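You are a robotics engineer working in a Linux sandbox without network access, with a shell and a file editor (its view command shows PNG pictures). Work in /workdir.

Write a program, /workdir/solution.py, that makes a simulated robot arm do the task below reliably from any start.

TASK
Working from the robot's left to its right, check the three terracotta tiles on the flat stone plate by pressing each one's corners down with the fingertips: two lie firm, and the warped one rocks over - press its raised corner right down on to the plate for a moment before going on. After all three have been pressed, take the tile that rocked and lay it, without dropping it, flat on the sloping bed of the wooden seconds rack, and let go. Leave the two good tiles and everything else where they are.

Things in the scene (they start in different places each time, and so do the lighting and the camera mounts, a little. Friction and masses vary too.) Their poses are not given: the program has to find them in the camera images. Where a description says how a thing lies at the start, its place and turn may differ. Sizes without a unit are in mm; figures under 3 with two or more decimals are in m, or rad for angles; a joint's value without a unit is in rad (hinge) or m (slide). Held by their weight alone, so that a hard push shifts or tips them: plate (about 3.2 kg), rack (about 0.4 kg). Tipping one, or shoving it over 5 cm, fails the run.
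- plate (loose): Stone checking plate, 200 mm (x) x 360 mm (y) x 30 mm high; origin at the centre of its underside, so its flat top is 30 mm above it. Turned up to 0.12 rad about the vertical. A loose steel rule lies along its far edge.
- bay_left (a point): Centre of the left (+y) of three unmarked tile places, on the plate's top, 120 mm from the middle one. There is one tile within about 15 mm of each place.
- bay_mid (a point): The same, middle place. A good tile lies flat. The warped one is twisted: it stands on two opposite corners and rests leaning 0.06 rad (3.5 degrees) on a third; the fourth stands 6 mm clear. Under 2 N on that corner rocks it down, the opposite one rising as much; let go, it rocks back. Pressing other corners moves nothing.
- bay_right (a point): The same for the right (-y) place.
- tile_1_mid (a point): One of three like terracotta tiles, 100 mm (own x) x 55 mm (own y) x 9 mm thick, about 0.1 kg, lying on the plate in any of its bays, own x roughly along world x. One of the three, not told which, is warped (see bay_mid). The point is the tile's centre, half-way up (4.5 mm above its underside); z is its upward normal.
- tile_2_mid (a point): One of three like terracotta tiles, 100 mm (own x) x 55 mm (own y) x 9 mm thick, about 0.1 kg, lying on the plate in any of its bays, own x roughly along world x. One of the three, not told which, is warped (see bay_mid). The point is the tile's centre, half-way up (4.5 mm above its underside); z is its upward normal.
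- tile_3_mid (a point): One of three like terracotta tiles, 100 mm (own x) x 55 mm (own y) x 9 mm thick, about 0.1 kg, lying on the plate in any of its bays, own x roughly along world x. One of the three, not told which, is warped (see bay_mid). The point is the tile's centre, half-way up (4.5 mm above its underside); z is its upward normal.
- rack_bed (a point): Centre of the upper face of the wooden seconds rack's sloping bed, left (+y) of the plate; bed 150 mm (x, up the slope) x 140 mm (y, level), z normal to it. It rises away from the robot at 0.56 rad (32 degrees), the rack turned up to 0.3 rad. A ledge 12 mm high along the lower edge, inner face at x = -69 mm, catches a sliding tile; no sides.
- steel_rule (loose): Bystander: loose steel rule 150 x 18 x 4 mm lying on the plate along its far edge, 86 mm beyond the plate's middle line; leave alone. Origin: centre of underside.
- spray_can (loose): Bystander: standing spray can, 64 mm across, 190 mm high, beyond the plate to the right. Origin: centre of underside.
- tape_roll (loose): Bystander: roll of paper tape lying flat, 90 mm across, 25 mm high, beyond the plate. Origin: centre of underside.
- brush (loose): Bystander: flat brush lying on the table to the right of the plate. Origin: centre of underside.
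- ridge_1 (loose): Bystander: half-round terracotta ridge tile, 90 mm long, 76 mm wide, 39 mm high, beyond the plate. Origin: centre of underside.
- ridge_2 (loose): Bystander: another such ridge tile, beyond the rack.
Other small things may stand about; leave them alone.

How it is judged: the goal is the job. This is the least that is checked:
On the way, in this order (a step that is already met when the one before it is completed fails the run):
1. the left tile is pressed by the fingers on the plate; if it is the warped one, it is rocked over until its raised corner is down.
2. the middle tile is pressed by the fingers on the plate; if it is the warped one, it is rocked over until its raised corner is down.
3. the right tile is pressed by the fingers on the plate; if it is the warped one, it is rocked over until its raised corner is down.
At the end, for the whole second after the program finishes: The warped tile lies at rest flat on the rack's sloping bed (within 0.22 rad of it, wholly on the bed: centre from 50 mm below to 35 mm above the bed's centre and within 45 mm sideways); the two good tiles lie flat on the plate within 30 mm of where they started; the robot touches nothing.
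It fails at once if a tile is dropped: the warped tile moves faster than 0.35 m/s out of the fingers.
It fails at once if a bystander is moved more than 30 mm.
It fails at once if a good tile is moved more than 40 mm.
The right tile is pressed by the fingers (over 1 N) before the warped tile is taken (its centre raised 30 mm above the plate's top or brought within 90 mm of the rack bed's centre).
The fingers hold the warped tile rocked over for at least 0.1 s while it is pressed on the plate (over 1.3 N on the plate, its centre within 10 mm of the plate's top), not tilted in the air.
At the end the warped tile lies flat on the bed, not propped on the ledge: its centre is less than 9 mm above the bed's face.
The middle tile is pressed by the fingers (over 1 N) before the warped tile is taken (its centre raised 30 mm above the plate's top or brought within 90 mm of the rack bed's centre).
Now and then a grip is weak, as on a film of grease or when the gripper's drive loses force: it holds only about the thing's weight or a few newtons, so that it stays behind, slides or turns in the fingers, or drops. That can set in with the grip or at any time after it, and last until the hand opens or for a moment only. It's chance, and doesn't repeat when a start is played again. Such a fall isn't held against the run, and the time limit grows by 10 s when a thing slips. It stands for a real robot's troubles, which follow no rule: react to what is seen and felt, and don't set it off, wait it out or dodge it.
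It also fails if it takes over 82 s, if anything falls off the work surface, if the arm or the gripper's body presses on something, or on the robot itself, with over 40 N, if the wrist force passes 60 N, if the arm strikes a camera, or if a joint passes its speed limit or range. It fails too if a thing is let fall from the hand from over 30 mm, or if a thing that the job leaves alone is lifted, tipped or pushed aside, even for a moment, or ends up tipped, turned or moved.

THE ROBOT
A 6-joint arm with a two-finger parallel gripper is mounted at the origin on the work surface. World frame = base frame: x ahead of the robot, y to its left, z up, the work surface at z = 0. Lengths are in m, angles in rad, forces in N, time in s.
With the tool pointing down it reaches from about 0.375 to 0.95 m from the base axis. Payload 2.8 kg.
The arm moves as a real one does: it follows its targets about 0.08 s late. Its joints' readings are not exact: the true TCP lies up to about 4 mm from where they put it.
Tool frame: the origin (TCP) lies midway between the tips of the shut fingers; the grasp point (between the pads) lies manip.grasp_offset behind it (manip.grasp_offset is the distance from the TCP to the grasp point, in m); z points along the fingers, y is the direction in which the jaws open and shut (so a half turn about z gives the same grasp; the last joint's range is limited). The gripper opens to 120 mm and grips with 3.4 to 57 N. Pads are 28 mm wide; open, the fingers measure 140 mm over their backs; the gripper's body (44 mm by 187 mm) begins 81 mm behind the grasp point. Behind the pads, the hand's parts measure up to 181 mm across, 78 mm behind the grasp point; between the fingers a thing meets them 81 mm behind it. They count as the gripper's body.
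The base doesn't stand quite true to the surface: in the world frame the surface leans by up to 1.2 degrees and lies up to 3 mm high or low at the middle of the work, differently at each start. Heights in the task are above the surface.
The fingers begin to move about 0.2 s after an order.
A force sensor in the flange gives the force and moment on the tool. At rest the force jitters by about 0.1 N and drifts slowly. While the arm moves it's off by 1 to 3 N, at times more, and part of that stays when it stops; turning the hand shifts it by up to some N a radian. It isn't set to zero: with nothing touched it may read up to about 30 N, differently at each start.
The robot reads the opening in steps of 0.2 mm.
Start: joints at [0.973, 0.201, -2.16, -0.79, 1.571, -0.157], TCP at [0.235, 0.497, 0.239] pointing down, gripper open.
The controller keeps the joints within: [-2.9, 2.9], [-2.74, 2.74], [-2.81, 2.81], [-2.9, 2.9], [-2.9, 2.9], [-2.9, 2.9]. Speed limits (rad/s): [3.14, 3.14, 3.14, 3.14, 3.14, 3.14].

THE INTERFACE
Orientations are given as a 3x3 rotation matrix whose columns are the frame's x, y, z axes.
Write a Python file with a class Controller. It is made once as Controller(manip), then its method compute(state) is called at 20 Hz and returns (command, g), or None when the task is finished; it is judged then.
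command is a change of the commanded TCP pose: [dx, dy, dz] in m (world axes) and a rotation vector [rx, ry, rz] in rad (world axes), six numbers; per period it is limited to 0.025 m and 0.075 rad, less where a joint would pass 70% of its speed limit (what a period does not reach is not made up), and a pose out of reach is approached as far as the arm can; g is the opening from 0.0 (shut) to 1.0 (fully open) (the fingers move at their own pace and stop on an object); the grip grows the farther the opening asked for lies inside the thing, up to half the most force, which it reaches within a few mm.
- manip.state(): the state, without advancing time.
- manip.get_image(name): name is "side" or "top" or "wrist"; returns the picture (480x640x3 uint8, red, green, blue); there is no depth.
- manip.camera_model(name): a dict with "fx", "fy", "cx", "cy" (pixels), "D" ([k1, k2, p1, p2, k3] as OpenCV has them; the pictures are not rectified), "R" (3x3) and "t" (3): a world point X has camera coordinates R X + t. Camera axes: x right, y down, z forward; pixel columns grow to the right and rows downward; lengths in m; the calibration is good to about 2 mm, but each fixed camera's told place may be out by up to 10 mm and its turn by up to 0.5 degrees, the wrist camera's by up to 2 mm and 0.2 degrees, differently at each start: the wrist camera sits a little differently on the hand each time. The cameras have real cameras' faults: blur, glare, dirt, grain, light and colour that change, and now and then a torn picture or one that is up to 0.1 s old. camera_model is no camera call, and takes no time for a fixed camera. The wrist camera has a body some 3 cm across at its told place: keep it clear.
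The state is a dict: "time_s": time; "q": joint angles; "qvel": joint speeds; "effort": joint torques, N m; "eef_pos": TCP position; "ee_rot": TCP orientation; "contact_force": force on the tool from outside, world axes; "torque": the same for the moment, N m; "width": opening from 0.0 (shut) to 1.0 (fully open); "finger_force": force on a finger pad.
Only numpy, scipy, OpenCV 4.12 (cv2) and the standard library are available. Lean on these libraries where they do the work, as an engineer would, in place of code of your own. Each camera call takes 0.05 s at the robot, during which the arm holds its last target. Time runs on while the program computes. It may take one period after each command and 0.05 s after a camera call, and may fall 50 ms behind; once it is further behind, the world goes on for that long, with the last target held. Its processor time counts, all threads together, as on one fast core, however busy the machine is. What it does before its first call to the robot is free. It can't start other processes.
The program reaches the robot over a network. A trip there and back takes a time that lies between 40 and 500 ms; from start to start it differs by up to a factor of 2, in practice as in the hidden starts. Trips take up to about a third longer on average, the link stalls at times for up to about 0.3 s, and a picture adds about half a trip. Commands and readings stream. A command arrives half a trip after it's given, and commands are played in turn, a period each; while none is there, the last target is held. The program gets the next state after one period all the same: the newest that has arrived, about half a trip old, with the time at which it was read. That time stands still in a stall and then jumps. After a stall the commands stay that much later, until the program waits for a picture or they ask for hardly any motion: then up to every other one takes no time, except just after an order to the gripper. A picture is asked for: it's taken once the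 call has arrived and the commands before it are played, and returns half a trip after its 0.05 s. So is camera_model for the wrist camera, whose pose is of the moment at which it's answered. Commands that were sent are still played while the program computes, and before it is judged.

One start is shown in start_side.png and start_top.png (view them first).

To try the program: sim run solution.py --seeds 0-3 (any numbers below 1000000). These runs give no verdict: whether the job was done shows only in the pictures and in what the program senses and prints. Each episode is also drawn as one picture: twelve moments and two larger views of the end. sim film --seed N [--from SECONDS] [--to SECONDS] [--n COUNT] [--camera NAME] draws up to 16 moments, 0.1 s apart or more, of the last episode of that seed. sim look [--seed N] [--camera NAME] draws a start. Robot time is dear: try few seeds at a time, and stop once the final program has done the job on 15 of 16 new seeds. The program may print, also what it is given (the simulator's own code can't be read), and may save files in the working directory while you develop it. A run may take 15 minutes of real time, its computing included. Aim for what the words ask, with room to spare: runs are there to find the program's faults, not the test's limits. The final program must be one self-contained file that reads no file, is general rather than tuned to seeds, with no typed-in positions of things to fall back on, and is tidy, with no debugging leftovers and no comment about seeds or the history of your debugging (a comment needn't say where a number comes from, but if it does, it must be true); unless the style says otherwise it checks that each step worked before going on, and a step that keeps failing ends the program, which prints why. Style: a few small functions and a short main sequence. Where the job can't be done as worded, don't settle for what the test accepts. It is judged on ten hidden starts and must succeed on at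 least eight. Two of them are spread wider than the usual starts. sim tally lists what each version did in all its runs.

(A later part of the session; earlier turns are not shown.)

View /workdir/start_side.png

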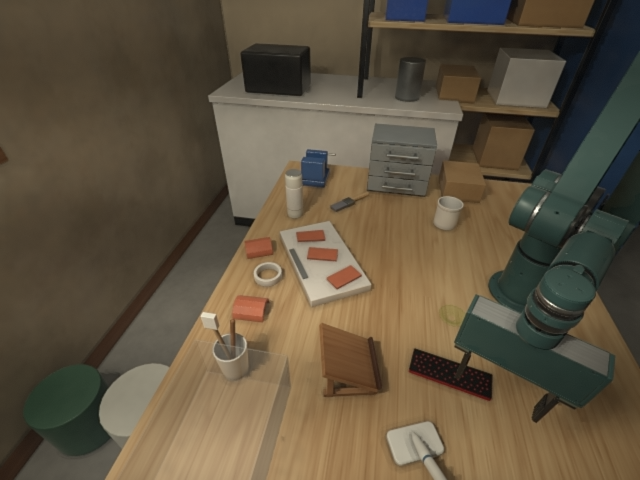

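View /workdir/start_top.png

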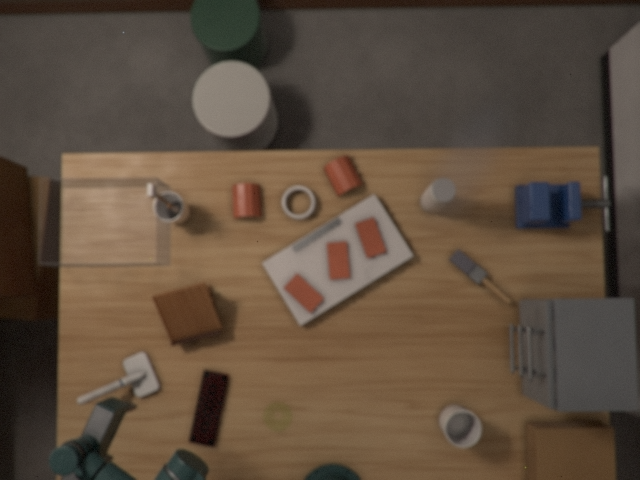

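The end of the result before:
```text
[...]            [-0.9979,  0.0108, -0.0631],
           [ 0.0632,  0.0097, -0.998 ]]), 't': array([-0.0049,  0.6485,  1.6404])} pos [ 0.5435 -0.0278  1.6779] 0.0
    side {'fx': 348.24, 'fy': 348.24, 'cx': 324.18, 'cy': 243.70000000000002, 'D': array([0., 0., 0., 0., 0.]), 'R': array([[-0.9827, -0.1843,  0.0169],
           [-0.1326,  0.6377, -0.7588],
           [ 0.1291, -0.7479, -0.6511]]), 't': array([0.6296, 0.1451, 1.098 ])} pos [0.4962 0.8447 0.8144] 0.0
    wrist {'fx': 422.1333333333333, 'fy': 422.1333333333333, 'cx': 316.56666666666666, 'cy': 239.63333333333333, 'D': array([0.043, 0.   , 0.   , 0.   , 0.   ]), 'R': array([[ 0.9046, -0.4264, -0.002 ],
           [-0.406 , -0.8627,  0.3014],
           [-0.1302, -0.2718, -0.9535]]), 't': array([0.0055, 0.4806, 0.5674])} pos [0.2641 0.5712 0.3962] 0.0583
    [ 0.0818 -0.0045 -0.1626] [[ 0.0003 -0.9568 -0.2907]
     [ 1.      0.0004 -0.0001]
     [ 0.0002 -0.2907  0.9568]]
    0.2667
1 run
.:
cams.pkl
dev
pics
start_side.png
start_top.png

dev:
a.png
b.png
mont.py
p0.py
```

```bash
cd /workdir; mv cams.pkl dev/; mkdir -p dev/top; for i in {0..11}; do cp pics/look_$((i+1)).png dev/top/$i.png; done; for s in {12..47}; do f=$(sim look --seed $s --camera top | cut -d' ' -f2); cp $f dev/top/$s.png; done
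cat > dev/t0.py <<E
import cv2,numpy as np,pickle
c=pickle.load(open('dev/cams.pkl','rb'))['top']
def bp(u,v,z):
    o=-c['R'].T@c['t'];d=c['R'].T@[(u-c['cx'])/c['fx'],(v-c['cy'])/c['fy'],1];return o+d*(z-o[2])/d[2]
for p in [(367,240,.039),(413,265,.039),(442,285,.039),(224,328,.07)]: print(bp(*p))
ims=[cv2.imread(f'dev/top/{i}.png')[140:400,150:530] for i in range(12,47)]
cv2.imwrite('dev/a.png',np.vstack([np.hstack(ims[i:i+5]) for i in range(0,35,5)]))
E
python3 dev/t0.py
```

View /workdir/dev/a.png

```text
[ 0.69887509 -0.12425509  0.039     ]
[ 0.62988068 -0.24709917  0.039     ]
[ 0.57523757 -0.3238657   0.039     ]
[0.46744099 0.25734118 0.07      ]
```

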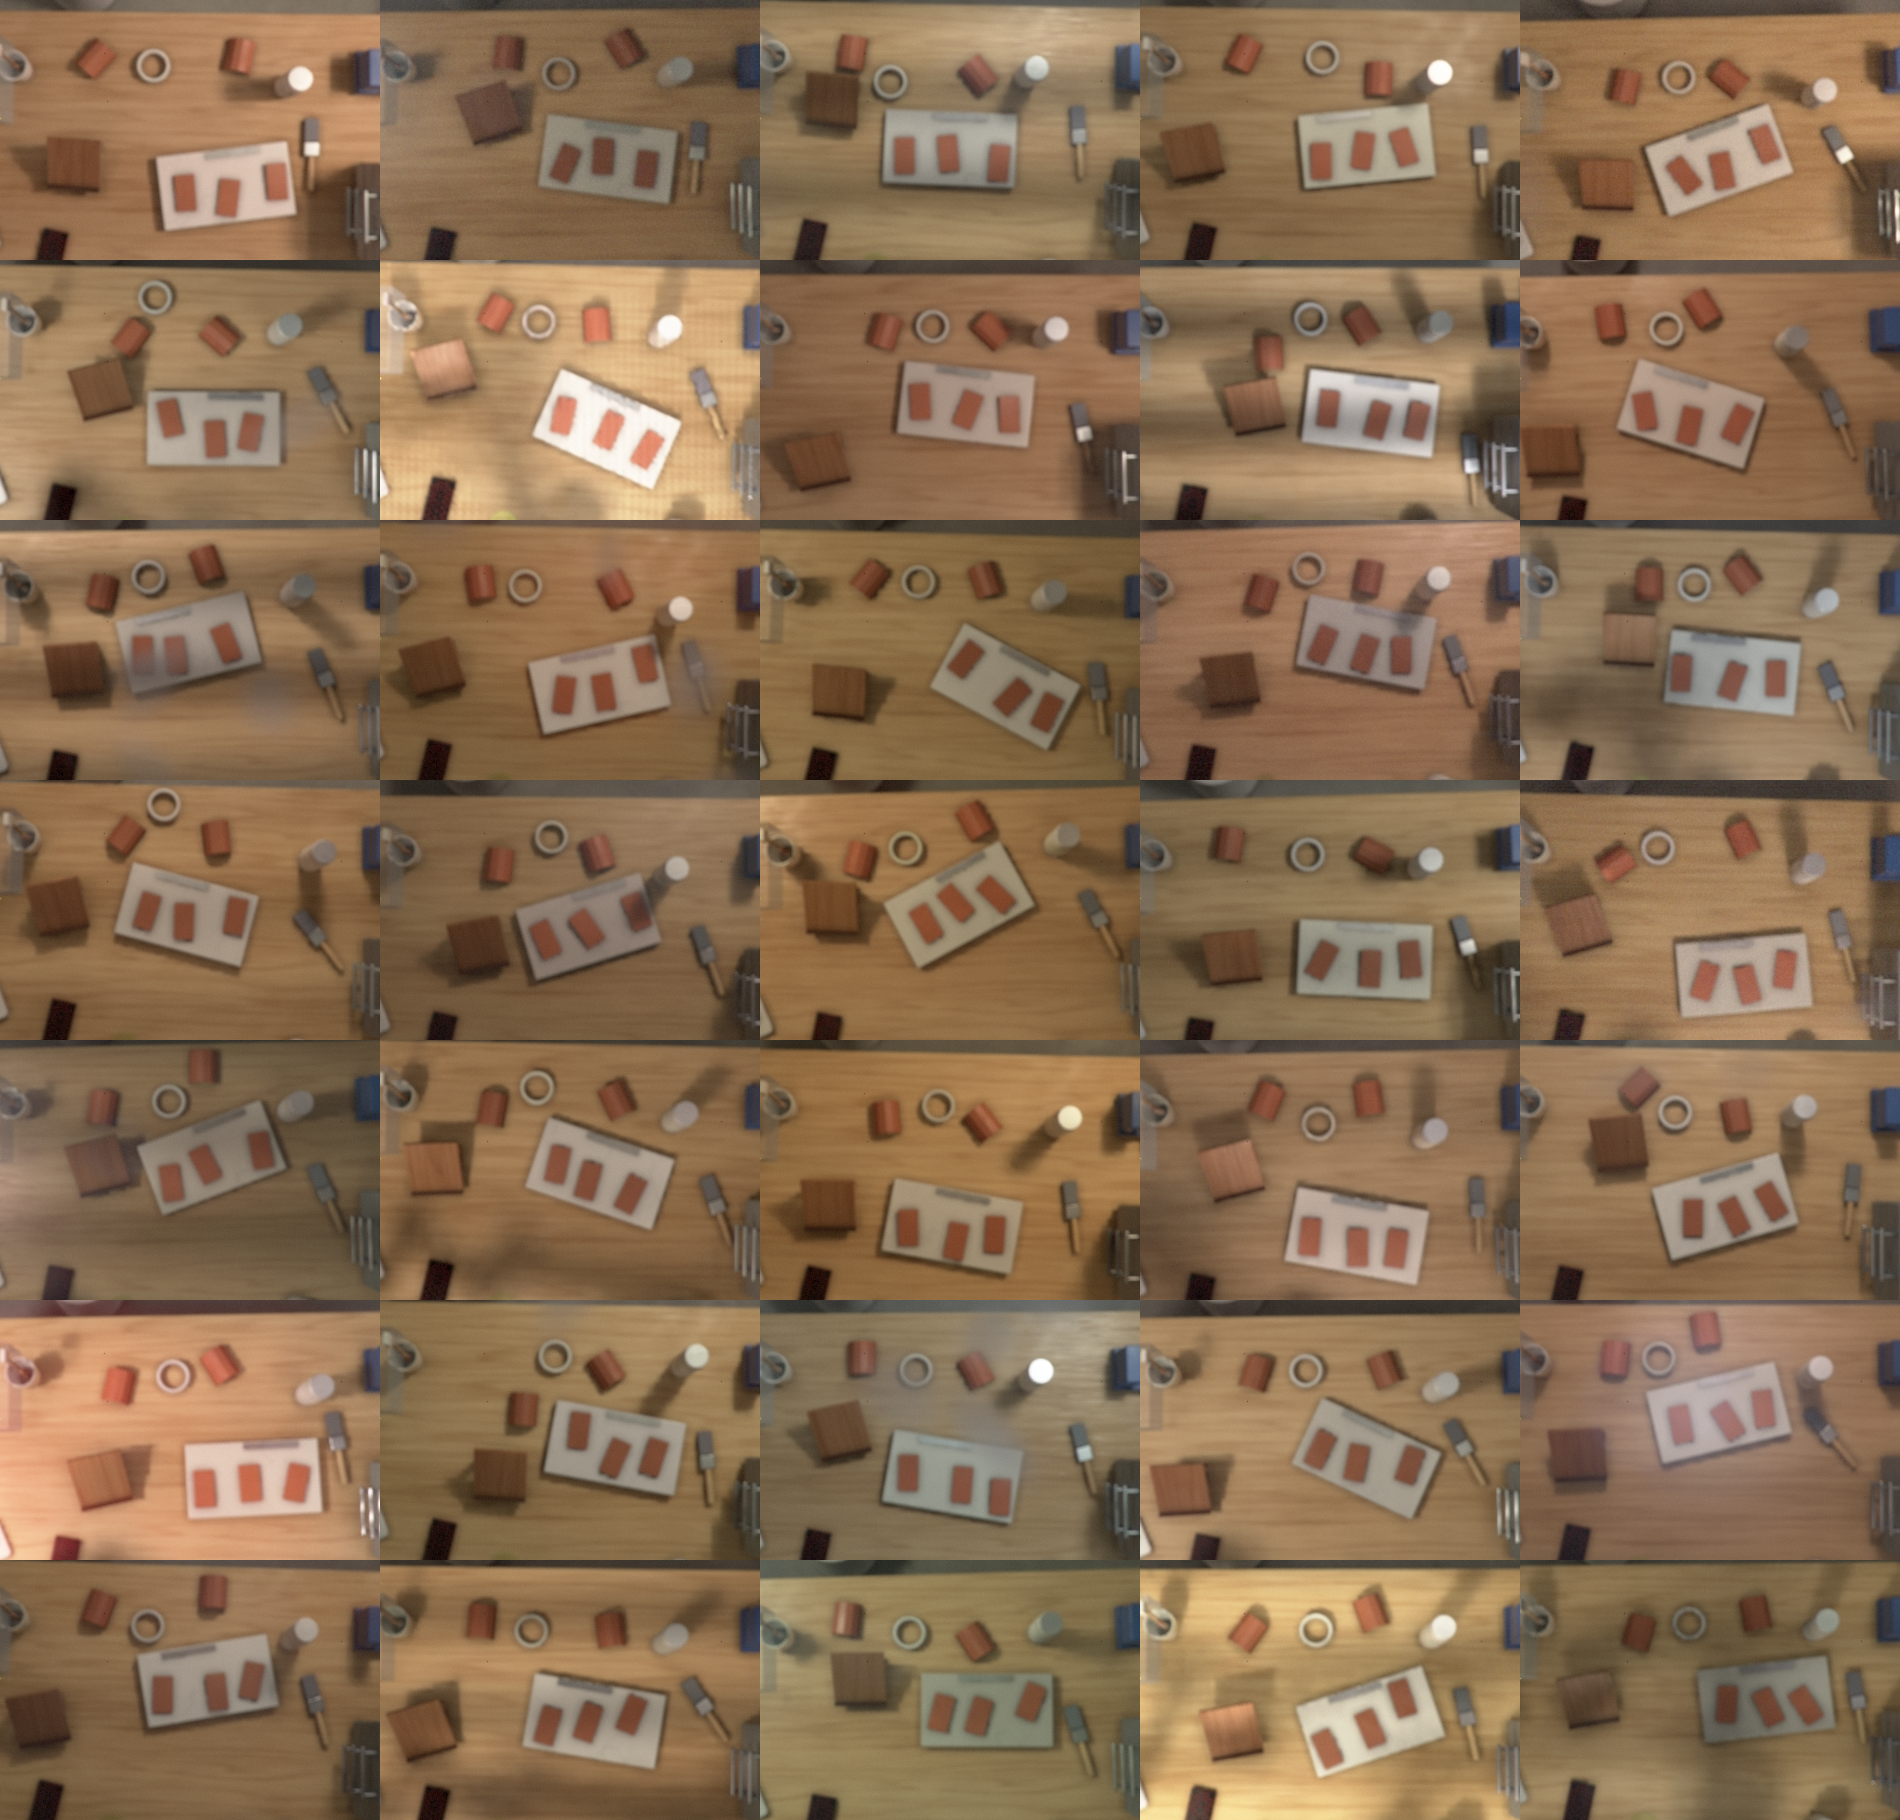

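```bash
cd /workdir; cat > dev/p1.py <<E
import numpy as np, pickle
from scipy.spatial.transform import Rotation as Rot
def down(yaw,pitch=0): return Rot.from_euler('ZY',[yaw,-pitch]).as_matrix()@np.diag([1.,-1,-1])
class Controller:
    def __init__(s,m):
        s.m=m; s.g=0.; s.gen=None; s.log=[]; s.pics=[]
    def compute(s,st):
        s.st=st
        if s.gen is None:
            s.p=np.array(st['eef_pos']); s.R=np.array(st['ee_rot']); s.gen=s.main()
        try: c=next(s.gen)
        except StopIteration:
            pickle.dump((s.log,s.pics),open('dev/p1.pkl','wb')); return None
        s.log.append((dict(st),s.p.copy()))
        return c,s.g
    def step(s,p,R=None):
        R=s.R if R is None else R
        c=np.r_[p-s.p,Rot.from_matrix(R@s.R.T).as_rotvec()]; s.p=np.array(p);s.R=R
        return c
    def move(s,p,R,v=.25):
        p0=s.p.copy();R0=s.R;w=Rot.from_matrix(R@R0.T).as_rotvec();p=np.array(p)
        n=int(max(np.linalg.norm(p-p0)/v,np.linalg.norm(w)/.8,.3)*20)+1
        for i in range(1,n+1):
            a=.5-.5*np.cos(np.pi*i/n)
            yield s.step(p0+a*(p-p0),Rot.from_rotvec(a*w).as_matrix()@R0)
    def wait(s,n):
        for i in range(n): yield np.zeros(6)
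    def pic(s,n='wrist'):
        s.pics.append((n,s.m.get_image(n),s.m.camera_model(n),s.m.state()))
    def main(s):
        s.pic('top');s.pic('side')
        yield from s.move([.467,.257,.22],down(.15)); yield from s.wait(6); s.pic()
        yield from s.move([.42,.25,.16],down(.15,.56)); yield from s.wait(6); s.pic()
        yield from s.move([.62,-.22,.24],down(-.4)); yield from s.wait(6); s.pic()
        yield from s.move([.60,-.235,.10],down(-.5)); yield from s.wait(6); s.pic()
        for v in (.005,.015):
            yield from s.move([.63,-.247,.055],down(-.5),.1); yield from s.wait(8)
            f0=s.st['contact_force'][2]
            while s.st['contact_force'][2]-f0<5 and s.p[2]>.02:
                yield s.step(s.p-[0,0,v/20])
            yield from s.wait(12); s.pic()
        yield from s.move([.63,-.247,.055],down(-.5),.1); yield from s.wait(8)
E
sim run dev/p1.py --seeds 0; cat > dev/t1.py <<E
import pickle,numpy as np,cv2
np.set_printoptions(precision=2,suppress=True,linewidth=160)
log,pics=pickle.load(open('dev/p1.pkl','rb'))
for i,(n,im,c,st) in enumerate(pics): cv2.imwrite(f'dev/i{i}.png',im[...,::-1]);print(st['q'],st['eef_pos']*1000)
for i,(st,p) in enumerate(log):
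    if i%4==0 or p[2]<.046: print(i,round(st['time_s'],2),p*1000,(st['eef_pos']-p)*1000,st['contact_force'],round(st['width'],3))
E
python3 dev/t1.py; python3 dev/mont.py dev/a.png 3 dev/i{1..6}.png
```

View /workdir/dev/a.png

```text
seed 0: ran (21.67 s)
  peaks (forces smoothed over 0.04 s; joint_speed as a share of its limit): {'wrist_N': 14.64, 'joint_speed': 0.7}
seed 0 drawn, picture: /workdir/pics/film_2_0.png
1 run
[ 0.97  0.2  -2.17 -0.79  1.57 -0.16] [232.15 493.81 234.51]
[ 0.97  0.2  -2.17 -0.79  1.57 -0.16] [232.2  493.88 234.61]
[ 0.35  0.2  -2.22 -0.87  1.57  0.2 ] [469.19 260.61 223.95]
[ 0.42  0.64 -2.6  -2.13  1.45  0.24] [432.94 255.57 172.52]
[-0.45  0.43 -1.72 -0.49  1.56 -0.05] [ 631.94 -214.15  252.66]
[-0.49  0.64 -1.86 -0.84  1.57  0.01] [ 611.87 -229.82  111.39]
[-0.49  0.84 -1.76 -0.94  1.57  0.01] [ 643.66 -242.38   40.31]
[-0.49  0.84 -1.76 -0.95  1.57  0.01] [ 644.98 -242.93   40.16]
0 0.0 [232.96 492.99 234.44] [-0.79  0.8   0.05] [  4.75   8.92 -14.93] 1.001
4 0.57 [251.48 474.31 233.29] [-19.29  19.54   1.32] [  4.51   8.94 -15.33] 1.001
8 0.78 [290.87 434.59 230.86] [-43.8   48.8    6.55] [  2.73  10.35 -14.23] 0.886
12 0.99 [342.75 382.28 227.66] [-62.84  68.5    7.82] [  5.52  10.25 -15.22] 0.408
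16 1.18 [396.09 328.5  224.37] [-69.23  74.73   8.2 ] [  6.63   8.3  -14.72] 0.028
20 1.37 [439.53 284.7  221.69] [-62.77  68.39   9.14] [  6.96  10.11 -16.33] 0.004
24 1.58 [463.83 260.19 220.2 ] [-38.48  38.55   6.18] [  8.03   7.46 -14.81] 0.004
28 1.79 [467. 257. 220.] [-9.05  9.87  4.9 ] [  7.8    6.04 -15.34] 0.004
32 1.99 [467. 257. 220.] [0.81 3.32 4.29] [  8.59   6.65 -14.99] 0.004
36 2.53 [459.22 255.84 210.07] [10.12  4.82 13.89] [  7.79   6.25 -15.21] 0.004
40 2.74 [441.04 253.13 186.86] [32.05  6.86 37.81] [ 10.18   6.98 -14.7 ] 0.004
44 2.93 [424.49 250.67 165.73] [32.29  6.51 37.58] [  8.31   6.39 -15.2 ] 0.004
48 3.13 [420. 250. 160.] [27.43  6.57 27.88] [  8.53   5.69 -12.44] 0.004
52 3.33 [420. 250. 160.] [17.28  4.82 11.35] [  7.53   5.6  -13.53] 0.004
56 3.89 [422.51 244.11 161.  ] [10.15 11.45 11.74] [  8.35   5.98 -12.91] 0.004
60 4.1 [433.4  218.52 165.36] [-0.25 35.96  9.82] [  7.54   6.55 -12.07] 0.004
64 4.3 [451.98 174.84 172.79] [-10.05  58.09   5.05] [  8.24   6.33 -12.65] 0.004
68 4.5 [476.61 116.96 182.64] [-19.77  75.24   0.68] [  8.48   6.38 -13.53] 0.004
72 4.7 [505.1   50.02 194.04] [-27.25  87.07  -2.92] [  7.86   4.51 -12.77] 0.004
76 4.9 [534.9  -20.02 205.96] [-29.53  92.45  -4.01] [  9.27   4.31 -13.01] 0.004
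80 5.09 [563.39 -86.96 217.36] [-29.57  93.09  -4.46] [  7.91   4.9  -15.59] 0.004
84 5.3 [ 588.02 -144.84  227.21] [-22.27  81.27   1.94] [ 10.42   3.6  -14.22] 0.004
88 5.49 [ 606.6  -188.52  234.64] [-16.38  67.08   3.75] [  8.63   2.8  -13.73] 0.004
92 5.69 [ 617.49 -214.11  239.  ] [-6.67 44.83  6.95] [  9.38   3.34 -13.74] 0.004
96 5.9 [ 620. -220.  240.] [ 4.44 19.09 10.79] [  9.01   1.7  -14.41] 0.004
100 6.1 [ 620. -220.  240.] [10.06  7.92 12.61] [  9.02   3.76 -15.37] 0.004
104 6.64 [ 617.07 -222.2   219.5 ] [14.96  7.89 33.21] [  8.79   3.53 -15.27] 0.004
108 6.85 [ 607.41 -229.44  151.88] [27.   12.03 94.98] [ 10.58   3.15 -11.19] 0.004
112 7.05 [ 600.34 -234.74  102.39] [23.34 10.6  79.18] [  8.8    2.02 -14.03] 0.004
116 7.24 [ 600. -235.  100.] [12.47  5.14 20.67] [  8.78   3.06 -18.45] 0.004
120 7.44 [ 600.51 -235.2    99.23] [13.57  4.03 14.33] [  9.15   2.86 -14.61] 0.004
124 7.99 [ 611.12 -239.45   83.32] [ 0.6   9.69 28.02] [  8.77   2.51 -15.42] 0.004
128 8.19 [ 625.61 -245.24   61.59] [-7.46 12.28 43.18] [  8.08   3.44 -14.07] 0.004
132 8.4 [ 630. -247.   55.] [ 2.21  6.4  23.74] [  8.51   2.34 -14.56] 0.004
136 8.6 [ 630. -247.   55.] [10.29  4.21 11.94] [  8.87   2.52 -15.83] 0.004
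140 8.8 [ 630.   -247.     54.75] [11.67  5.24 12.9 ] [  8.63   2.63 -15.53] 0.004
144 9.0 [ 630.   -247.     53.75] [11.93  5.62 14.01] [  8.37   2.35 -15.13] 0.004
148 9.2 [ 630.   -247.     52.75] [12.67  5.33 14.93] [  8.59   2.15 -15.16] 0.004
152 9.39 [ 630.   -247.     51.75] [12.41  5.46 14.35] [  8.39   2.69 -14.82] 0.004
156 9.6 [ 630.   -247.     50.75] [12.35  5.5  14.16] [  8.86   2.31 -14.71] 0.004
160 9.8 [ 630.   -247.     49.75] [12.32  5.52 14.17] [  8.67   2.36 -14.99] 0.004
164 10.0 [ 630.   -247.     48.75] [12.29  5.53 14.13] [  8.69   2.19 -14.78] 0.004
168 10.2 [ 630.   -247.     47.75] [12.26  5.54 14.11] [  8.67   2.43 -14.78] 0.004
172 10.39 [ 630.   -247.     46.75] [12.23  5.56 14.13] [  8.79   2.5  -15.03] 0.004
175 10.53 [ 630. -247.   46.] [12.21  5.57 14.19] [  8.71   2.52 -14.73] 0.004
176 10.6 [ 630.   -247.     45.75] [12.19  5.57 14.06] [  9.03   2.56 -14.51] 0.004
177 10.64 [ 630.  -247.    45.5] [12.18  5.58 14.09] [  8.81   2.19 -14.78] 0.004
178 10.68 [ 630.   -247.     45.25] [12.17  5.59 14.12] [  9.05   2.57 -14.47] 0.004
179 10.74 [ 630. -247.   45.] [12.17  5.6  14.08] [  8.91   2.36 -14.55] 0.004
180 10.8 [ 630.   -247.     44.75] [12.15  5.6  14.03] [  8.57   2.44 -14.66] 0.004
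181 10.84 [ 630.  -247.    44.5] [12.14  5.61 14.05] [  8.76   2.54 -14.67] 0.004
182 10.9 [ 630.   -247.     44.25] [12.13  5.61 14.01] [  8.91   2.67 -14.48] 0.004
183 10.95 [ 630. -247.   44.] [12.12  5.62 14.  ] [  8.88   2.61 -14.73] 0.004
184 11.0 [ 630.   -247.     43.75] [12.11  5.62 14.  ] [  9.01   2.71 -15.04] 0.004
185 11.05 [ 630.  -247.    43.5] [12.1   5.63 13.98] [  9.02   2.73 -14.81] 0.004
186 11.09 [ 630.   -247.     43.25] [12.09  5.63 14.02] [  8.76   2.59 -14.86] 0.004
187 11.15 [ 630. -247.   43.] [12.08  5.64 13.97] [  8.52   2.62 -15.16] 0.004
188 11.2 [ 630.   -247.     42.75] [12.06  5.65 13.96] [  8.56   2.73 -15.1 ] 0.004
189 11.25 [ 630.  -247.    42.5] [12.05  5.65 13.95] [  8.58   2.55 -15.04] 0.004
190 11.3 [ 630.   -247.     42.25] [12.04  5.66 13.93] [  8.36   2.42 -14.94] 0.004
191 11.35 [ 630. -247.   42.] [12.03  5.66 13.93] [  8.3    2.58 -15.12] 0.004
192 11.4 [ 630.   -247.     41.75] [12.02  5.67 13.92] [  8.37   2.46 -14.95] 0.004
193 11.45 [ 630.  -247.    41.5] [12.    5.68 13.91] [  8.42   2.56 -15.32] 0.004
194 11.5 [ 630.   -247.     41.25] [11.99  5.69 13.9 ] [  8.45   2.64 -15.53] 0.004
195 11.54 [ 630. -247.   41.] [12.01  5.68 13.94] [  8.4    2.6  -15.46] 0.004
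196 11.59 [ 630.   -247.     40.75] [12.33  5.51 14.16] [  8.55   2.86 -14.9 ] 0.004
197 11.64 [ 630.  -247.    40.5] [12.53  5.38 14.4 ] [  8.37   2.5  -14.56] 0.004
198 11.7 [ 630.   -247.     40.25] [12.5   5.42 14.32] [  8.49   2.54 -15.04] 0.004
199 11.75 [ 630. -247.   40.] [12.41  5.47 14.21] [  8.8    2.31 -15.02] 0.004
200 11.79 [ 630.   -247.     39.75] [12.4   5.47 14.24] [  8.83   2.61 -15.32] 0.004
201 11.84 [ 630.  -247.    39.5] [12.43  5.45 14.28] [  8.66   2.43 -15.03] 0.004
202 11.9 [ 630.   -247.     39.25] [12.41  5.48 14.22] [  9.08   2.55 -15.19] 0.004
203 11.95 [ 630. -247.   39.] [12.37  5.47 14.2 ] [  9.28   2.55 -15.3 ] 0.004
204 11.99 [ 630.   -247.     38.75] [12.37  5.48 14.23] [  9.08   2.71 -15.07] 0.004
205 12.04 [ 630.  -247.    38.5] [12.36  5.5  14.23] [  8.88   2.55 -15.17] 0.004
206 12.1 [ 630.   -247.     38.25] [12.34  5.5  14.17] [  8.92   2.5  -15.29] 0.004
207 12.13 [ 630. -247.   38.] [12.33  5.5  14.24] [  8.92   2.57 -15.28] 0.004
208 12.19 [ 630.   -247.     37.75] [12.31  5.52 14.18] [  8.96   2.57 -15.22] 0.004
209 12.25 [ 630.  -247.    37.5] [12.29  5.53 14.13] [  8.97   2.92 -15.06] 0.004
210 12.29 [ 630.   -247.     37.25] [12.27  5.53 14.16] [  8.66   2.82 -15.11] 0.004
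211 12.35 [ 630. -247.   37.] [12.26  5.54 14.11] [  8.92   2.92 -15.07] 0.004
212 12.4 [ 630.   -247.     36.75] [12.24  5.56 14.09] [  8.44   2.91 -14.98] 0.004
213 12.43 [ 630.  -247.    36.5] [12.23  5.55 14.17] [  8.53   2.95 -14.93] 0.004
214 12.47 [ 630.   -247.     36.25] [12.21  5.56 14.2 ] [  8.56   2.94 -14.71] 0.004
215 12.54 [ 630. -247.   36.] [12.19  5.58 14.1 ] [  8.9    2.89 -14.94] 0.004
216 12.6 [ 630.   -247.     35.75] [12.17  5.59 14.04] [  9.2    2.96 -14.79] 0.004
217 12.64 [ 630.  -247.    35.5] [12.16  5.59 14.07] [  8.82   2.91 -14.77] 0.004
218 12.7 [ 630.   -247.     35.25] [12.13  5.61 14.01] [  8.94   2.75 -15.  ] 0.004
219 12.74 [ 630. -247.   35.] [12.12  5.62 14.05] [  8.94   2.75 -14.76] 0.004
220 12.79 [ 630.   -247.     34.75] [12.11  5.63 14.04] [  8.98   3.15 -14.97] 0.004
221 12.83 [ 630.  -247.    34.5] [12.09  5.63 14.07] [  8.96   2.9  -14.73] 0.004
222 12.9 [ 630.   -247.     34.25] [12.07  5.65 13.97] [  9.02   2.92 -14.87] 0.004
223 12.95 [ 630. -247.   34.] [12.04  5.66 13.95] [  8.88   2.58 -14.82] 0.004
224 12.97 [ 630.   -247.     33.75] [12.03  5.66 14.07] [  9.2    2.6  -14.79] 0.004
225 13.03 [ 630.  -247.    33.5] [12.01  5.68 14.01] [  9.1    2.59 -14.72] 0.004
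226 13.1 [ 630.   -247.     33.25] [11.98  5.69 13.9 ] [  9.17   2.87 -15.01] 0.004
227 13.14 [ 630. -247.   33.] [11.97  5.7  13.94] [  9.21   2.52 -14.69] 0.004
228 13.18 [ 630.   -247.     32.75] [11.98  5.7  13.97] [  8.77   2.92 -14.85] 0.004
229 13.23 [ 630.  -247.    32.5] [12.28  5.54 14.16] [  9.09   2.69 -15.01] 0.004
230 13.3 [ 630.   -247.     32.25] [12.54  5.38 14.36] [  8.98   2.23 -15.2 ] 0.004
231 13.34 [ 630. -247.   32.] [12.5   5.42 14.37] [  8.69   2.53 -14.8 ] 0.004
232 13.4 [ 630.   -247.     31.75] [12.39  5.48 14.19] [  8.54   2.57 -14.96] 0.004
233 13.45 [ 630.  -247.    31.5] [12.31  5.34 14.19] [  8.2    2.78 -14.63] 0.004
234 13.5 [ 630.   -247.     31.25] [12.31  5.33 14.21] [  8.35   2.73 -14.9 ] 0.004
235 13.55 [ 630. -247.   31.] [12.29  5.37 14.18] [  8.37   2.91 -14.92] 0.004
236 13.58 [ 630.   -247.     30.75] [12.27  5.39 14.24] [  8.49   2.77 -14.84] 0.004
237 13.64 [ 630.  -247.    30.5] [12.24  5.38 14.19] [  8.48   2.39 -15.17] 0.004
238 13.7 [ 630.   -247.     30.25] [12.22  5.4  14.13] [  8.69   2.5  -15.  ] 0.004
239 13.75 [ 630. -247.   30.] [12.21  5.42 14.12] [  8.56   2.62 -14.91] 0.004
240 13.78 [ 630.   -247.     29.75] [12.19  5.42 14.23] [  8.67   2.53 -14.85] 0.004
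241 13.85 [ 630.  -247.    29.5] [12.16  5.44 14.09] [  8.64   2.64 -14.84] 0.004
242 13.9 [ 630.   -247.     29.25] [12.13  5.46 14.07] [  8.47   2.67 -14.7 ] 0.004
243 13.93 [ 630. -247.   29.] [12.12  5.45 14.14] [  8.52   2.75 -14.7 ] 0.004
244 13.98 [ 630.   -247.     28.75] [12.09  5.46 14.12] [  8.36   2.76 -14.44] 0.004
245 14.05 [ 630.  -247.    28.5] [12.06  5.49 14.01] [  8.34   3.03 -14.86] 0.004
246 14.09 [ 630.   -247.     28.25] [12.04  5.49 14.04] [  8.36   2.84 -14.8 ] 0.004
247 14.13 [ 630. -247.   28.] [12.02  5.51 14.06] [  8.61   2.86 -14.91] 0.004
248 14.19 [ 630.   -247.     27.75] [11.99  5.52 14.  ] [  8.56   2.66 -14.76] 0.004
249 14.25 [ 630.  -247.    27.5] [11.96  5.53 13.94] [  8.54   2.77 -14.7 ] 0.004
250 14.3 [ 630.   -247.     27.25] [11.94  5.54 13.93] [  8.59   2.91 -14.75] 0.004
251 14.35 [ 630. -247.   27.] [11.91  5.56 13.91] [  8.6    2.68 -14.78] 0.004
252 14.4 [ 630.   -247.     26.75] [11.96  5.54 13.91] [  8.5    2.55 -14.92] 0.004
253 14.44 [ 630.  -247.    26.5] [12.22  5.39 14.16] [  8.55   2.72 -14.97] 0.004
254 14.48 [ 630.   -247.     26.25] [12.44  5.26 14.42] [  8.56   2.59 -14.63] 0.004
255 14.55 [ 630. -247.   26.] [12.57  5.2  14.54] [  7.92   2.77 -13.21] 0.004
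256 14.59 [ 630.   -247.     25.75] [12.72  5.13 14.76] [  8.05   2.88 -13.  ] 0.004
257 14.63 [ 630.  -247.    25.5] [12.81  5.07 14.97] [  7.65   2.61 -11.92] 0.004
258 14.7 [ 630.  -247.    25.5] [13.01  4.96 14.92] [  7.54   2.96 -10.34] 0.004
259 14.75 [ 630.  -247.    25.5] [13.18  4.88 14.88] [ 7.17  2.97 -9.21] 0.004
260 14.79 [ 630.  -247.    25.5] [13.3   4.81 14.86] [ 7.12  3.14 -8.33] 0.004
261 14.84 [ 630.  -247.    25.5] [13.47  4.72 14.83] [ 6.87  3.2  -7.6 ] 0.004
262 14.89 [ 630.  -247.    25.5] [13.61  4.65 14.81] [ 6.84  3.19 -6.54] 0.004
263 14.95 [ 630.  -247.    25.5] [13.66  4.62 14.81] [ 6.88  3.25 -6.83] 0.004
264 15.0 [ 630.  -247.    25.5] [13.66  4.62 14.81] [ 6.88  3.23 -6.78] 0.004
265 15.04 [ 630.  -247.    25.5] [13.65  4.62 14.8 ] [ 6.84  3.27 -6.86] 0.004
266 15.09 [ 630.  -247.    25.5] [13.66  4.62 14.81] [ 6.86  3.31 -6.62] 0.004
267 15.15 [ 630.  -247.    25.5] [13.66  4.62 14.81] [ 6.7   3.27 -6.79] 0.004
268 15.19 [ 630.  -247.    25.5] [13.65  4.62 14.8 ] [ 6.98  3.43 -6.74] 0.004
269 15.25 [ 630.  -247.    25.5] [13.66  4.63 14.81] [ 6.92  3.32 -6.57] 0.004
270 15.29 [ 630.   -247.     26.96] [13.65  4.62 13.34] [ 6.83  3.46 -6.71] 0.004
271 15.72 [ 630.   -247.     31.05] [13.66  4.63  9.26] [ 7.01  3.26 -6.75] 0.004
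272 15.75 [ 630.   -247.     36.97] [13.65  4.62  3.34] [ 7.    3.13 -6.86] 0.004
273 15.82 [ 630.   -247.     43.53] [13.65  4.62 -3.23] [ 6.88  3.15 -6.61] 0.004
276 15.96 [ 630. -247.   55.] [ 12.48   5.18 -14.31] [  9.79   2.74 -16.26] 0.004
280 16.15 [ 630. -247.   55.] [15.34  3.75 12.03] [  9.35   2.43 -14.46] 0.004
284 16.36 [ 630. -247.   55.] [13.84  4.63 13.81] [  8.87   2.36 -15.19] 0.004
288 16.57 [ 630. -247.   52.] [12.82  5.14 16.06] [  9.22   2.86 -15.18] 0.004
292 16.75 [ 630. -247.   49.] [12.49  5.25 18.79] [  8.78   2.91 -15.3 ] 0.004
296 16.95 [ 630. -247.   46.] [11.99  5.48 18.67] [  8.91   1.99 -15.54] 0.004
297 17.0 [ 630.   -247.     45.25] [12.04  5.5  18.24] [  8.89   2.2  -15.07] 0.004
298 17.06 [ 630.  -247.    44.5] [12.11  5.47 17.82] [  9.04   2.41 -14.47] 0.004
299 17.12 [ 630.   -247.     43.75] [12.06  5.46 17.33] [  8.91   2.81 -14.28] 0.004
300 17.16 [ 630. -247.   43.] [12.01  5.51 17.21] [  8.56   2.91 -14.52] 0.004
301 17.21 [ 630.   -247.     42.25] [11.99  5.54 17.  ] [  8.86   2.63 -15.2 ] 0.004
302 17.25 [ 630.  -247.    41.5] [11.98  5.52 17.02] [  8.36   2.54 -14.84] 0.004
303 17.32 [ 630.   -247.     40.75] [11.97  5.54 16.64] [  8.7    2.46 -15.01] 0.004
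304 17.36 [ 630. -247.   40.] [11.95  5.56 16.69] [  8.53   2.19 -15.1 ] 0.004
305 17.4 [ 630.   -247.     39.25] [11.92  5.55 16.76] [  8.49   2.26 -15.01] 0.004
306 17.46 [ 630.  -247.    38.5] [11.9   5.56 16.59] [  8.56   2.21 -15.25] 0.004
307 17.51 [ 630.   -247.     37.75] [11.88  5.59 16.55] [  8.64   1.93 -15.48] 0.004
308 17.57 [ 630. -247.   37.] [11.83  5.6  16.37] [  8.44   2.77 -16.  ] 0.004
309 17.62 [ 630.   -247.     36.25] [11.8   5.62 16.34] [  8.59   2.54 -15.61] 0.004
310 17.67 [ 630.  -247.    35.5] [11.77  5.65 16.31] [  8.12   2.36 -15.36] 0.004
311 17.72 [ 630.   -247.     34.75] [11.72  5.66 16.27] [  7.91   3.04 -15.35] 0.004
312 17.76 [ 630. -247.   34.] [11.68  5.68 16.36] [  8.12   2.73 -15.23] 0.004
313 17.82 [ 630.   -247.     33.25] [11.62  5.71 16.19] [  8.38   2.67 -14.95] 0.004
314 17.87 [ 630.  -247.    32.5] [11.57  5.73 16.16] [  8.62   2.96 -15.11] 0.004
315 17.92 [ 630.   -247.     31.75] [11.52  5.77 16.11] [  8.76   3.12 -15.08] 0.004
316 17.97 [ 630. -247.   31.] [11.46  5.8  16.07] [  8.76   2.89 -14.66] 0.004
317 18.01 [ 630.   -247.     30.25] [11.42  5.83 16.16] [  8.68   2.81 -14.81] 0.004
318 18.06 [ 630.  -247.    29.5] [11.36  5.86 16.12] [  8.96   2.73 -14.82] 0.004
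319 18.11 [ 630.   -247.     28.75] [11.29  5.88 16.07] [  8.86   2.81 -14.81] 0.004
320 18.16 [ 630. -247.   28.] [11.23  5.93 16.03] [  8.84   2.69 -15.03] 0.004
321 18.2 [ 630.   -247.     27.25] [11.17  5.95 16.11] [  8.64   2.34 -15.34] 0.004
322 18.27 [ 630.  -247.    26.5] [11.08  6.   15.79] [  8.66   2.54 -15.2 ] 0.004
323 18.31 [ 630.   -247.     25.75] [11.02  6.03 15.87] [  8.89   2.23 -14.77] 0.004
324 18.37 [ 630. -247.   25.] [10.94  6.08 15.69] [  8.72   2.13 -14.53] 0.004
325 18.38 [ 630.   -247.     24.25] [10.95  6.08 16.33] [  8.49   2.69 -13.27] 0.004
326 18.38 [ 630.  -247.    23.5] [10.95  6.08 17.08] [  8.49   2.69 -13.27] 0.004
327 18.52 [ 630.  -247.    23.5] [12.51  5.32 16.86] [ 7.07  2.87 -7.32] 0.004
328 18.57 [ 630.  -247.    23.5] [13.07  5.04 16.82] [ 6.85  3.4  -5.74] 0.004
329 18.62 [ 630.  -247.    23.5] [13.35  4.91 16.79] [ 6.5   3.46 -5.49] 0.004
330 18.66 [ 630.  -247.    23.5] [13.72  4.74 16.75] [ 6.57  3.61 -4.44] 0.004
331 18.72 [ 630.  -247.    23.5] [14.38  4.38 16.7 ] [ 5.92  3.81 -1.8 ] 0.004
332 18.74 [ 630.  -247.    23.5] [14.66  4.24 16.66] [ 5.69  3.65 -0.68] 0.004
333 18.81 [ 630.  -247.    23.5] [14.98  4.06 16.65] [ 5.91  4.04 -0.69] 0.004
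334 18.86 [ 630.  -247.    23.5] [14.98  4.06 16.66] [ 5.8   4.03 -0.94] 0.004
335 18.92 [ 630.  -247.    23.5] [14.98  4.06 16.66] [ 5.79  3.98 -1.11] 0.004
336 18.97 [ 630.  -247.    23.5] [14.98  4.06 16.65] [ 5.63  4.05 -1.02] 0.004
337 19.02 [ 630.  -247.    23.5] [14.98  4.06 16.65] [ 5.85  3.74 -1.02] 0.004
338 19.05 [ 630.  -247.    23.5] [14.98  4.06 16.66] [ 6.03  3.8  -0.96] 0.004
339 19.12 [ 630.   -247.     25.06] [14.98  4.07 15.09] [ 5.96  3.91 -0.93] 0.004
340 19.53 [ 630.   -247.     29.43] [14.98  4.06 10.72] [ 5.83  3.89 -1.09] 0.004
341 19.58 [ 630.   -247.     35.75] [14.98  4.07  4.41] [ 5.95  3.89 -1.06] 0.004
342 19.64 [ 630.   -247.     42.75] [14.98  4.07 -2.61] [ 5.81  4.07 -0.9 ] 0.004
344 19.74 [ 630.   -247.     53.44] [ 14.88   4.11 -13.17] [10.26  1.57 -8.62] 0.004
348 19.94 [ 630. -247.   55.] [14.71  4.07  7.26] [  8.4    1.85 -14.37] 0.004
352 20.14 [ 630. -247.   55.] [13.19  4.95 13.  ] [  8.67   2.22 -15.74] 0.004
```

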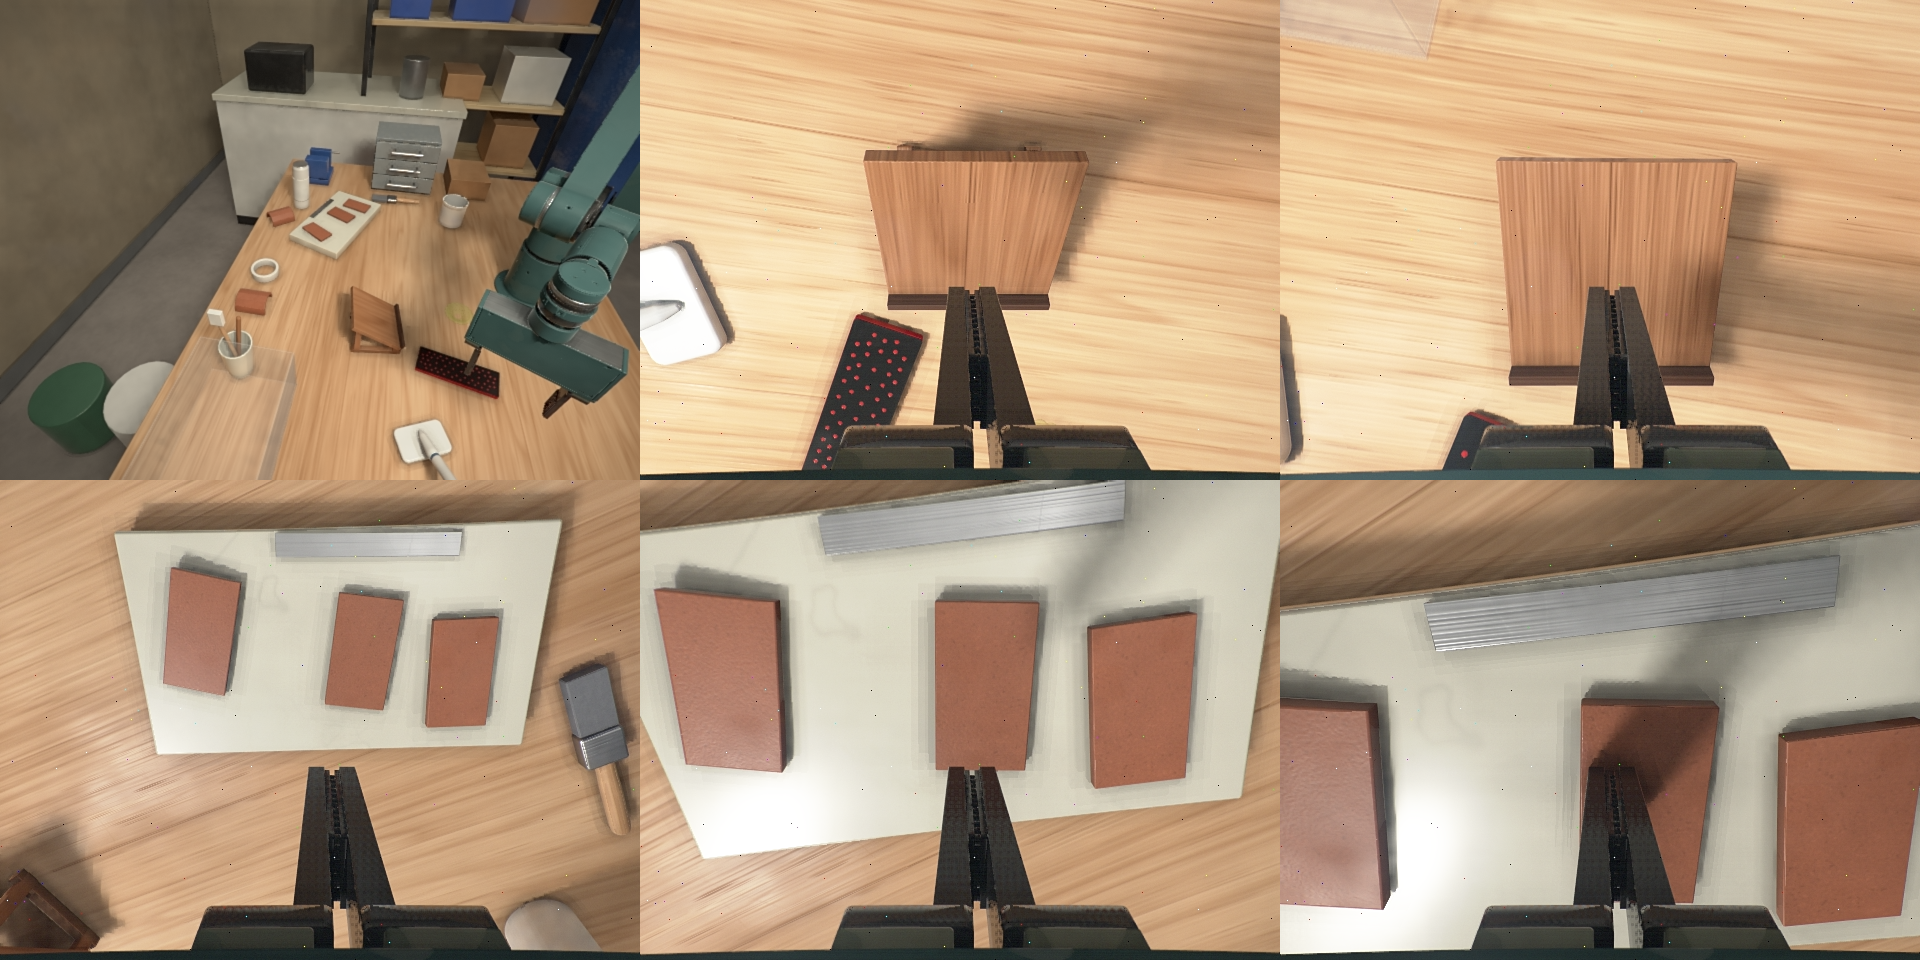

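```bash
cd /workdir; cat > dev/kin.py <<E
import pickle,numpy as np,cv2
from scipy.optimize import least_squares
from scipy.spatial.transform import Rotation as Rot
np.set_printoptions(precision=4,suppress=True,linewidth=160)
log,pics=pickle.load(open('dev/p1.pkl','rb'))
def fk(q,a,z):
    d1,a2,a3,d4,d5,d6=a
    r=np.array([np.cos(q[0]),np.sin(q[0]),0]);l=np.array([-r[1],r[0],0]);u=np.array([0,0,1.])
    f=lambda t:np.sin(t)*r+np.cos(t)*u
    return d1*u+a2*f(q[1])+a3*f(q[1]-q[2])+d4*l+d5*f(q[1]-q[2]+q[3])+d6*z
s=least_squares(lambda a:np.concatenate([fk(st['q'],a,st['ee_rot'][:,2])-st['eef_pos'] for st,_ in log]),[.1,.4,.4,.1,.1,.3]);print(s.x,abs(s.fun).max())
A=s.x
def ik(p,z):
    def f(q):
        r=np.array([np.cos(q[0]),np.sin(q[0]),0]);t=q[1]-q[2]+q[3]
        return np.r_[fk(q,A,z)-p,(np.sin(t)*r+np.cos(t)*np.array([0,0,1]))@z]
    s=least_squares(f,[.4,.7,-2.5,-2.1]);return s.x,abs(s.fun).max().round(4)
for p in [(.45,.25),(.40,.25),(.42,.18),(.38,.3),(.5,.15),(.38,.2)]:
  for yaw in(-.2,.1,.4): print(p,yaw,*ik(np.r_[p,.06],np.array([np.sin(.56)*np.cos(yaw),np.sin(.56)*np.sin(yaw),-np.cos(.56)])))
def proj(c,X):
    return cv2.projectPoints(np.array(X,float),cv2.Rodrigues(c['R'])[0],c['t'],np.array([[c['fx'],0,c['cx']],[0,c['fy'],c['cy']],[0,0,1]]),c['D'])[0][:,0]
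P=np.array([[.075,.07,0],[.075,-.07,0],[-.069,.07,0],[-.069,-.07,0]])
obs={2:[(224,161),(448,162),(249,294),(411,295)],3:[(217,162),(456,164),(230,365),(432,366)]}
def f(x):
    X=Rot.from_euler('ZY',[x[3],-.56]).apply(P)+x[:3]
    return np.concatenate([(proj(pics[k][2],X)-v).ravel() for k,v in obs.items()])
s=least_squares(f,[.46,.25,.07,.15]);print(s.x,s.fun)
cv2.imwrite('dev/b.png',np.hstack([cv2.resize(cv2.imread('dev/i3.png')[140:400,200:470],None,fx=3,fy=3,interpolation=cv2.INTER_CUBIC),cv2.resize(cv2.imread('dev/i5.png')[70:330,270:590],None,fx=3,fy=3,interpolation=cv2.INTER_CUBIC)]))
E
python3 dev/kin.py
```

View /workdir/dev/b.png

```text
[0.3299 0.4193 0.369  0.0862 0.1999 0.2401] 8.228537295984495e-11
(0.45, 0.25) -0.2 [ 0.499   1.1016 -2.4207 -2.399 ] 0.0
(0.45, 0.25) 0.1 [ 0.4166  1.18   -2.4343 -2.5808] 0.0
(0.45, 0.25) 0.4 [ 0.3182  1.2107 -2.4512 -2.6497] 0.0
(0.4, 0.25) -0.2 [ 0.5625  1.1544 -2.5159 -2.5251] 0.0
(0.4, 0.25) 0.1 [ 0.4746  1.2588 -2.523  -2.7392] 0.0
(0.4, 0.25) 0.4 [ 0.3652  1.3091 -2.5372 -2.8352] 0.0
(0.42, 0.18) -0.2 [ 0.3658  1.251  -2.5492 -2.7162] 0.0
(0.42, 0.18) 0.1 [ 0.2602  1.3337 -2.5572 -2.8743] 0.0
(0.42, 0.18) 0.4 [ 0.1419  1.3572 -2.5772 -2.9085] 0.0
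(0.38, 0.3) -0.2 [ 0.6958  1.0824 -2.4843 -2.3693] 0.0
(0.38, 0.3) 0.1 [ 0.6213  1.1989 -2.494  -2.6201] 0.0
(0.38, 0.3) 0.4 [ 0.5216  1.2653 -2.506  -2.7571] 0.0
(0.5, 0.15) -0.2 [ 0.2275  1.1512 -2.4141 -2.513 ] 0.0
(0.5, 0.15) 0.1 [ 0.1339  1.1942 -2.4301 -2.6132] 0.0
(0.5, 0.15) 0.4 [ 0.0367  1.1867 -2.45   -2.5959] 0.0
(0.38, 0.2) -0.2 [ 0.4675  1.2983 -2.6026 -2.7877] 0.0
(0.38, 0.2) 0.1 [ 0.3596  1.408  -2.6032 -2.9853] 0.0
(0.38, 0.2) 0.4 [ 0.231   1.4565 -2.6191 -3.0583] 0.0
[0.4574 0.2519 0.0789 0.1434] [-0.5303  2.6725 -1.3604  3.0574  0.3406 -0.0378 -3.1384 -0.0618  0.2288 -0.9878  1.237  -1.6456  3.6315 -1.8918 -1.0288 -1.5257]
```

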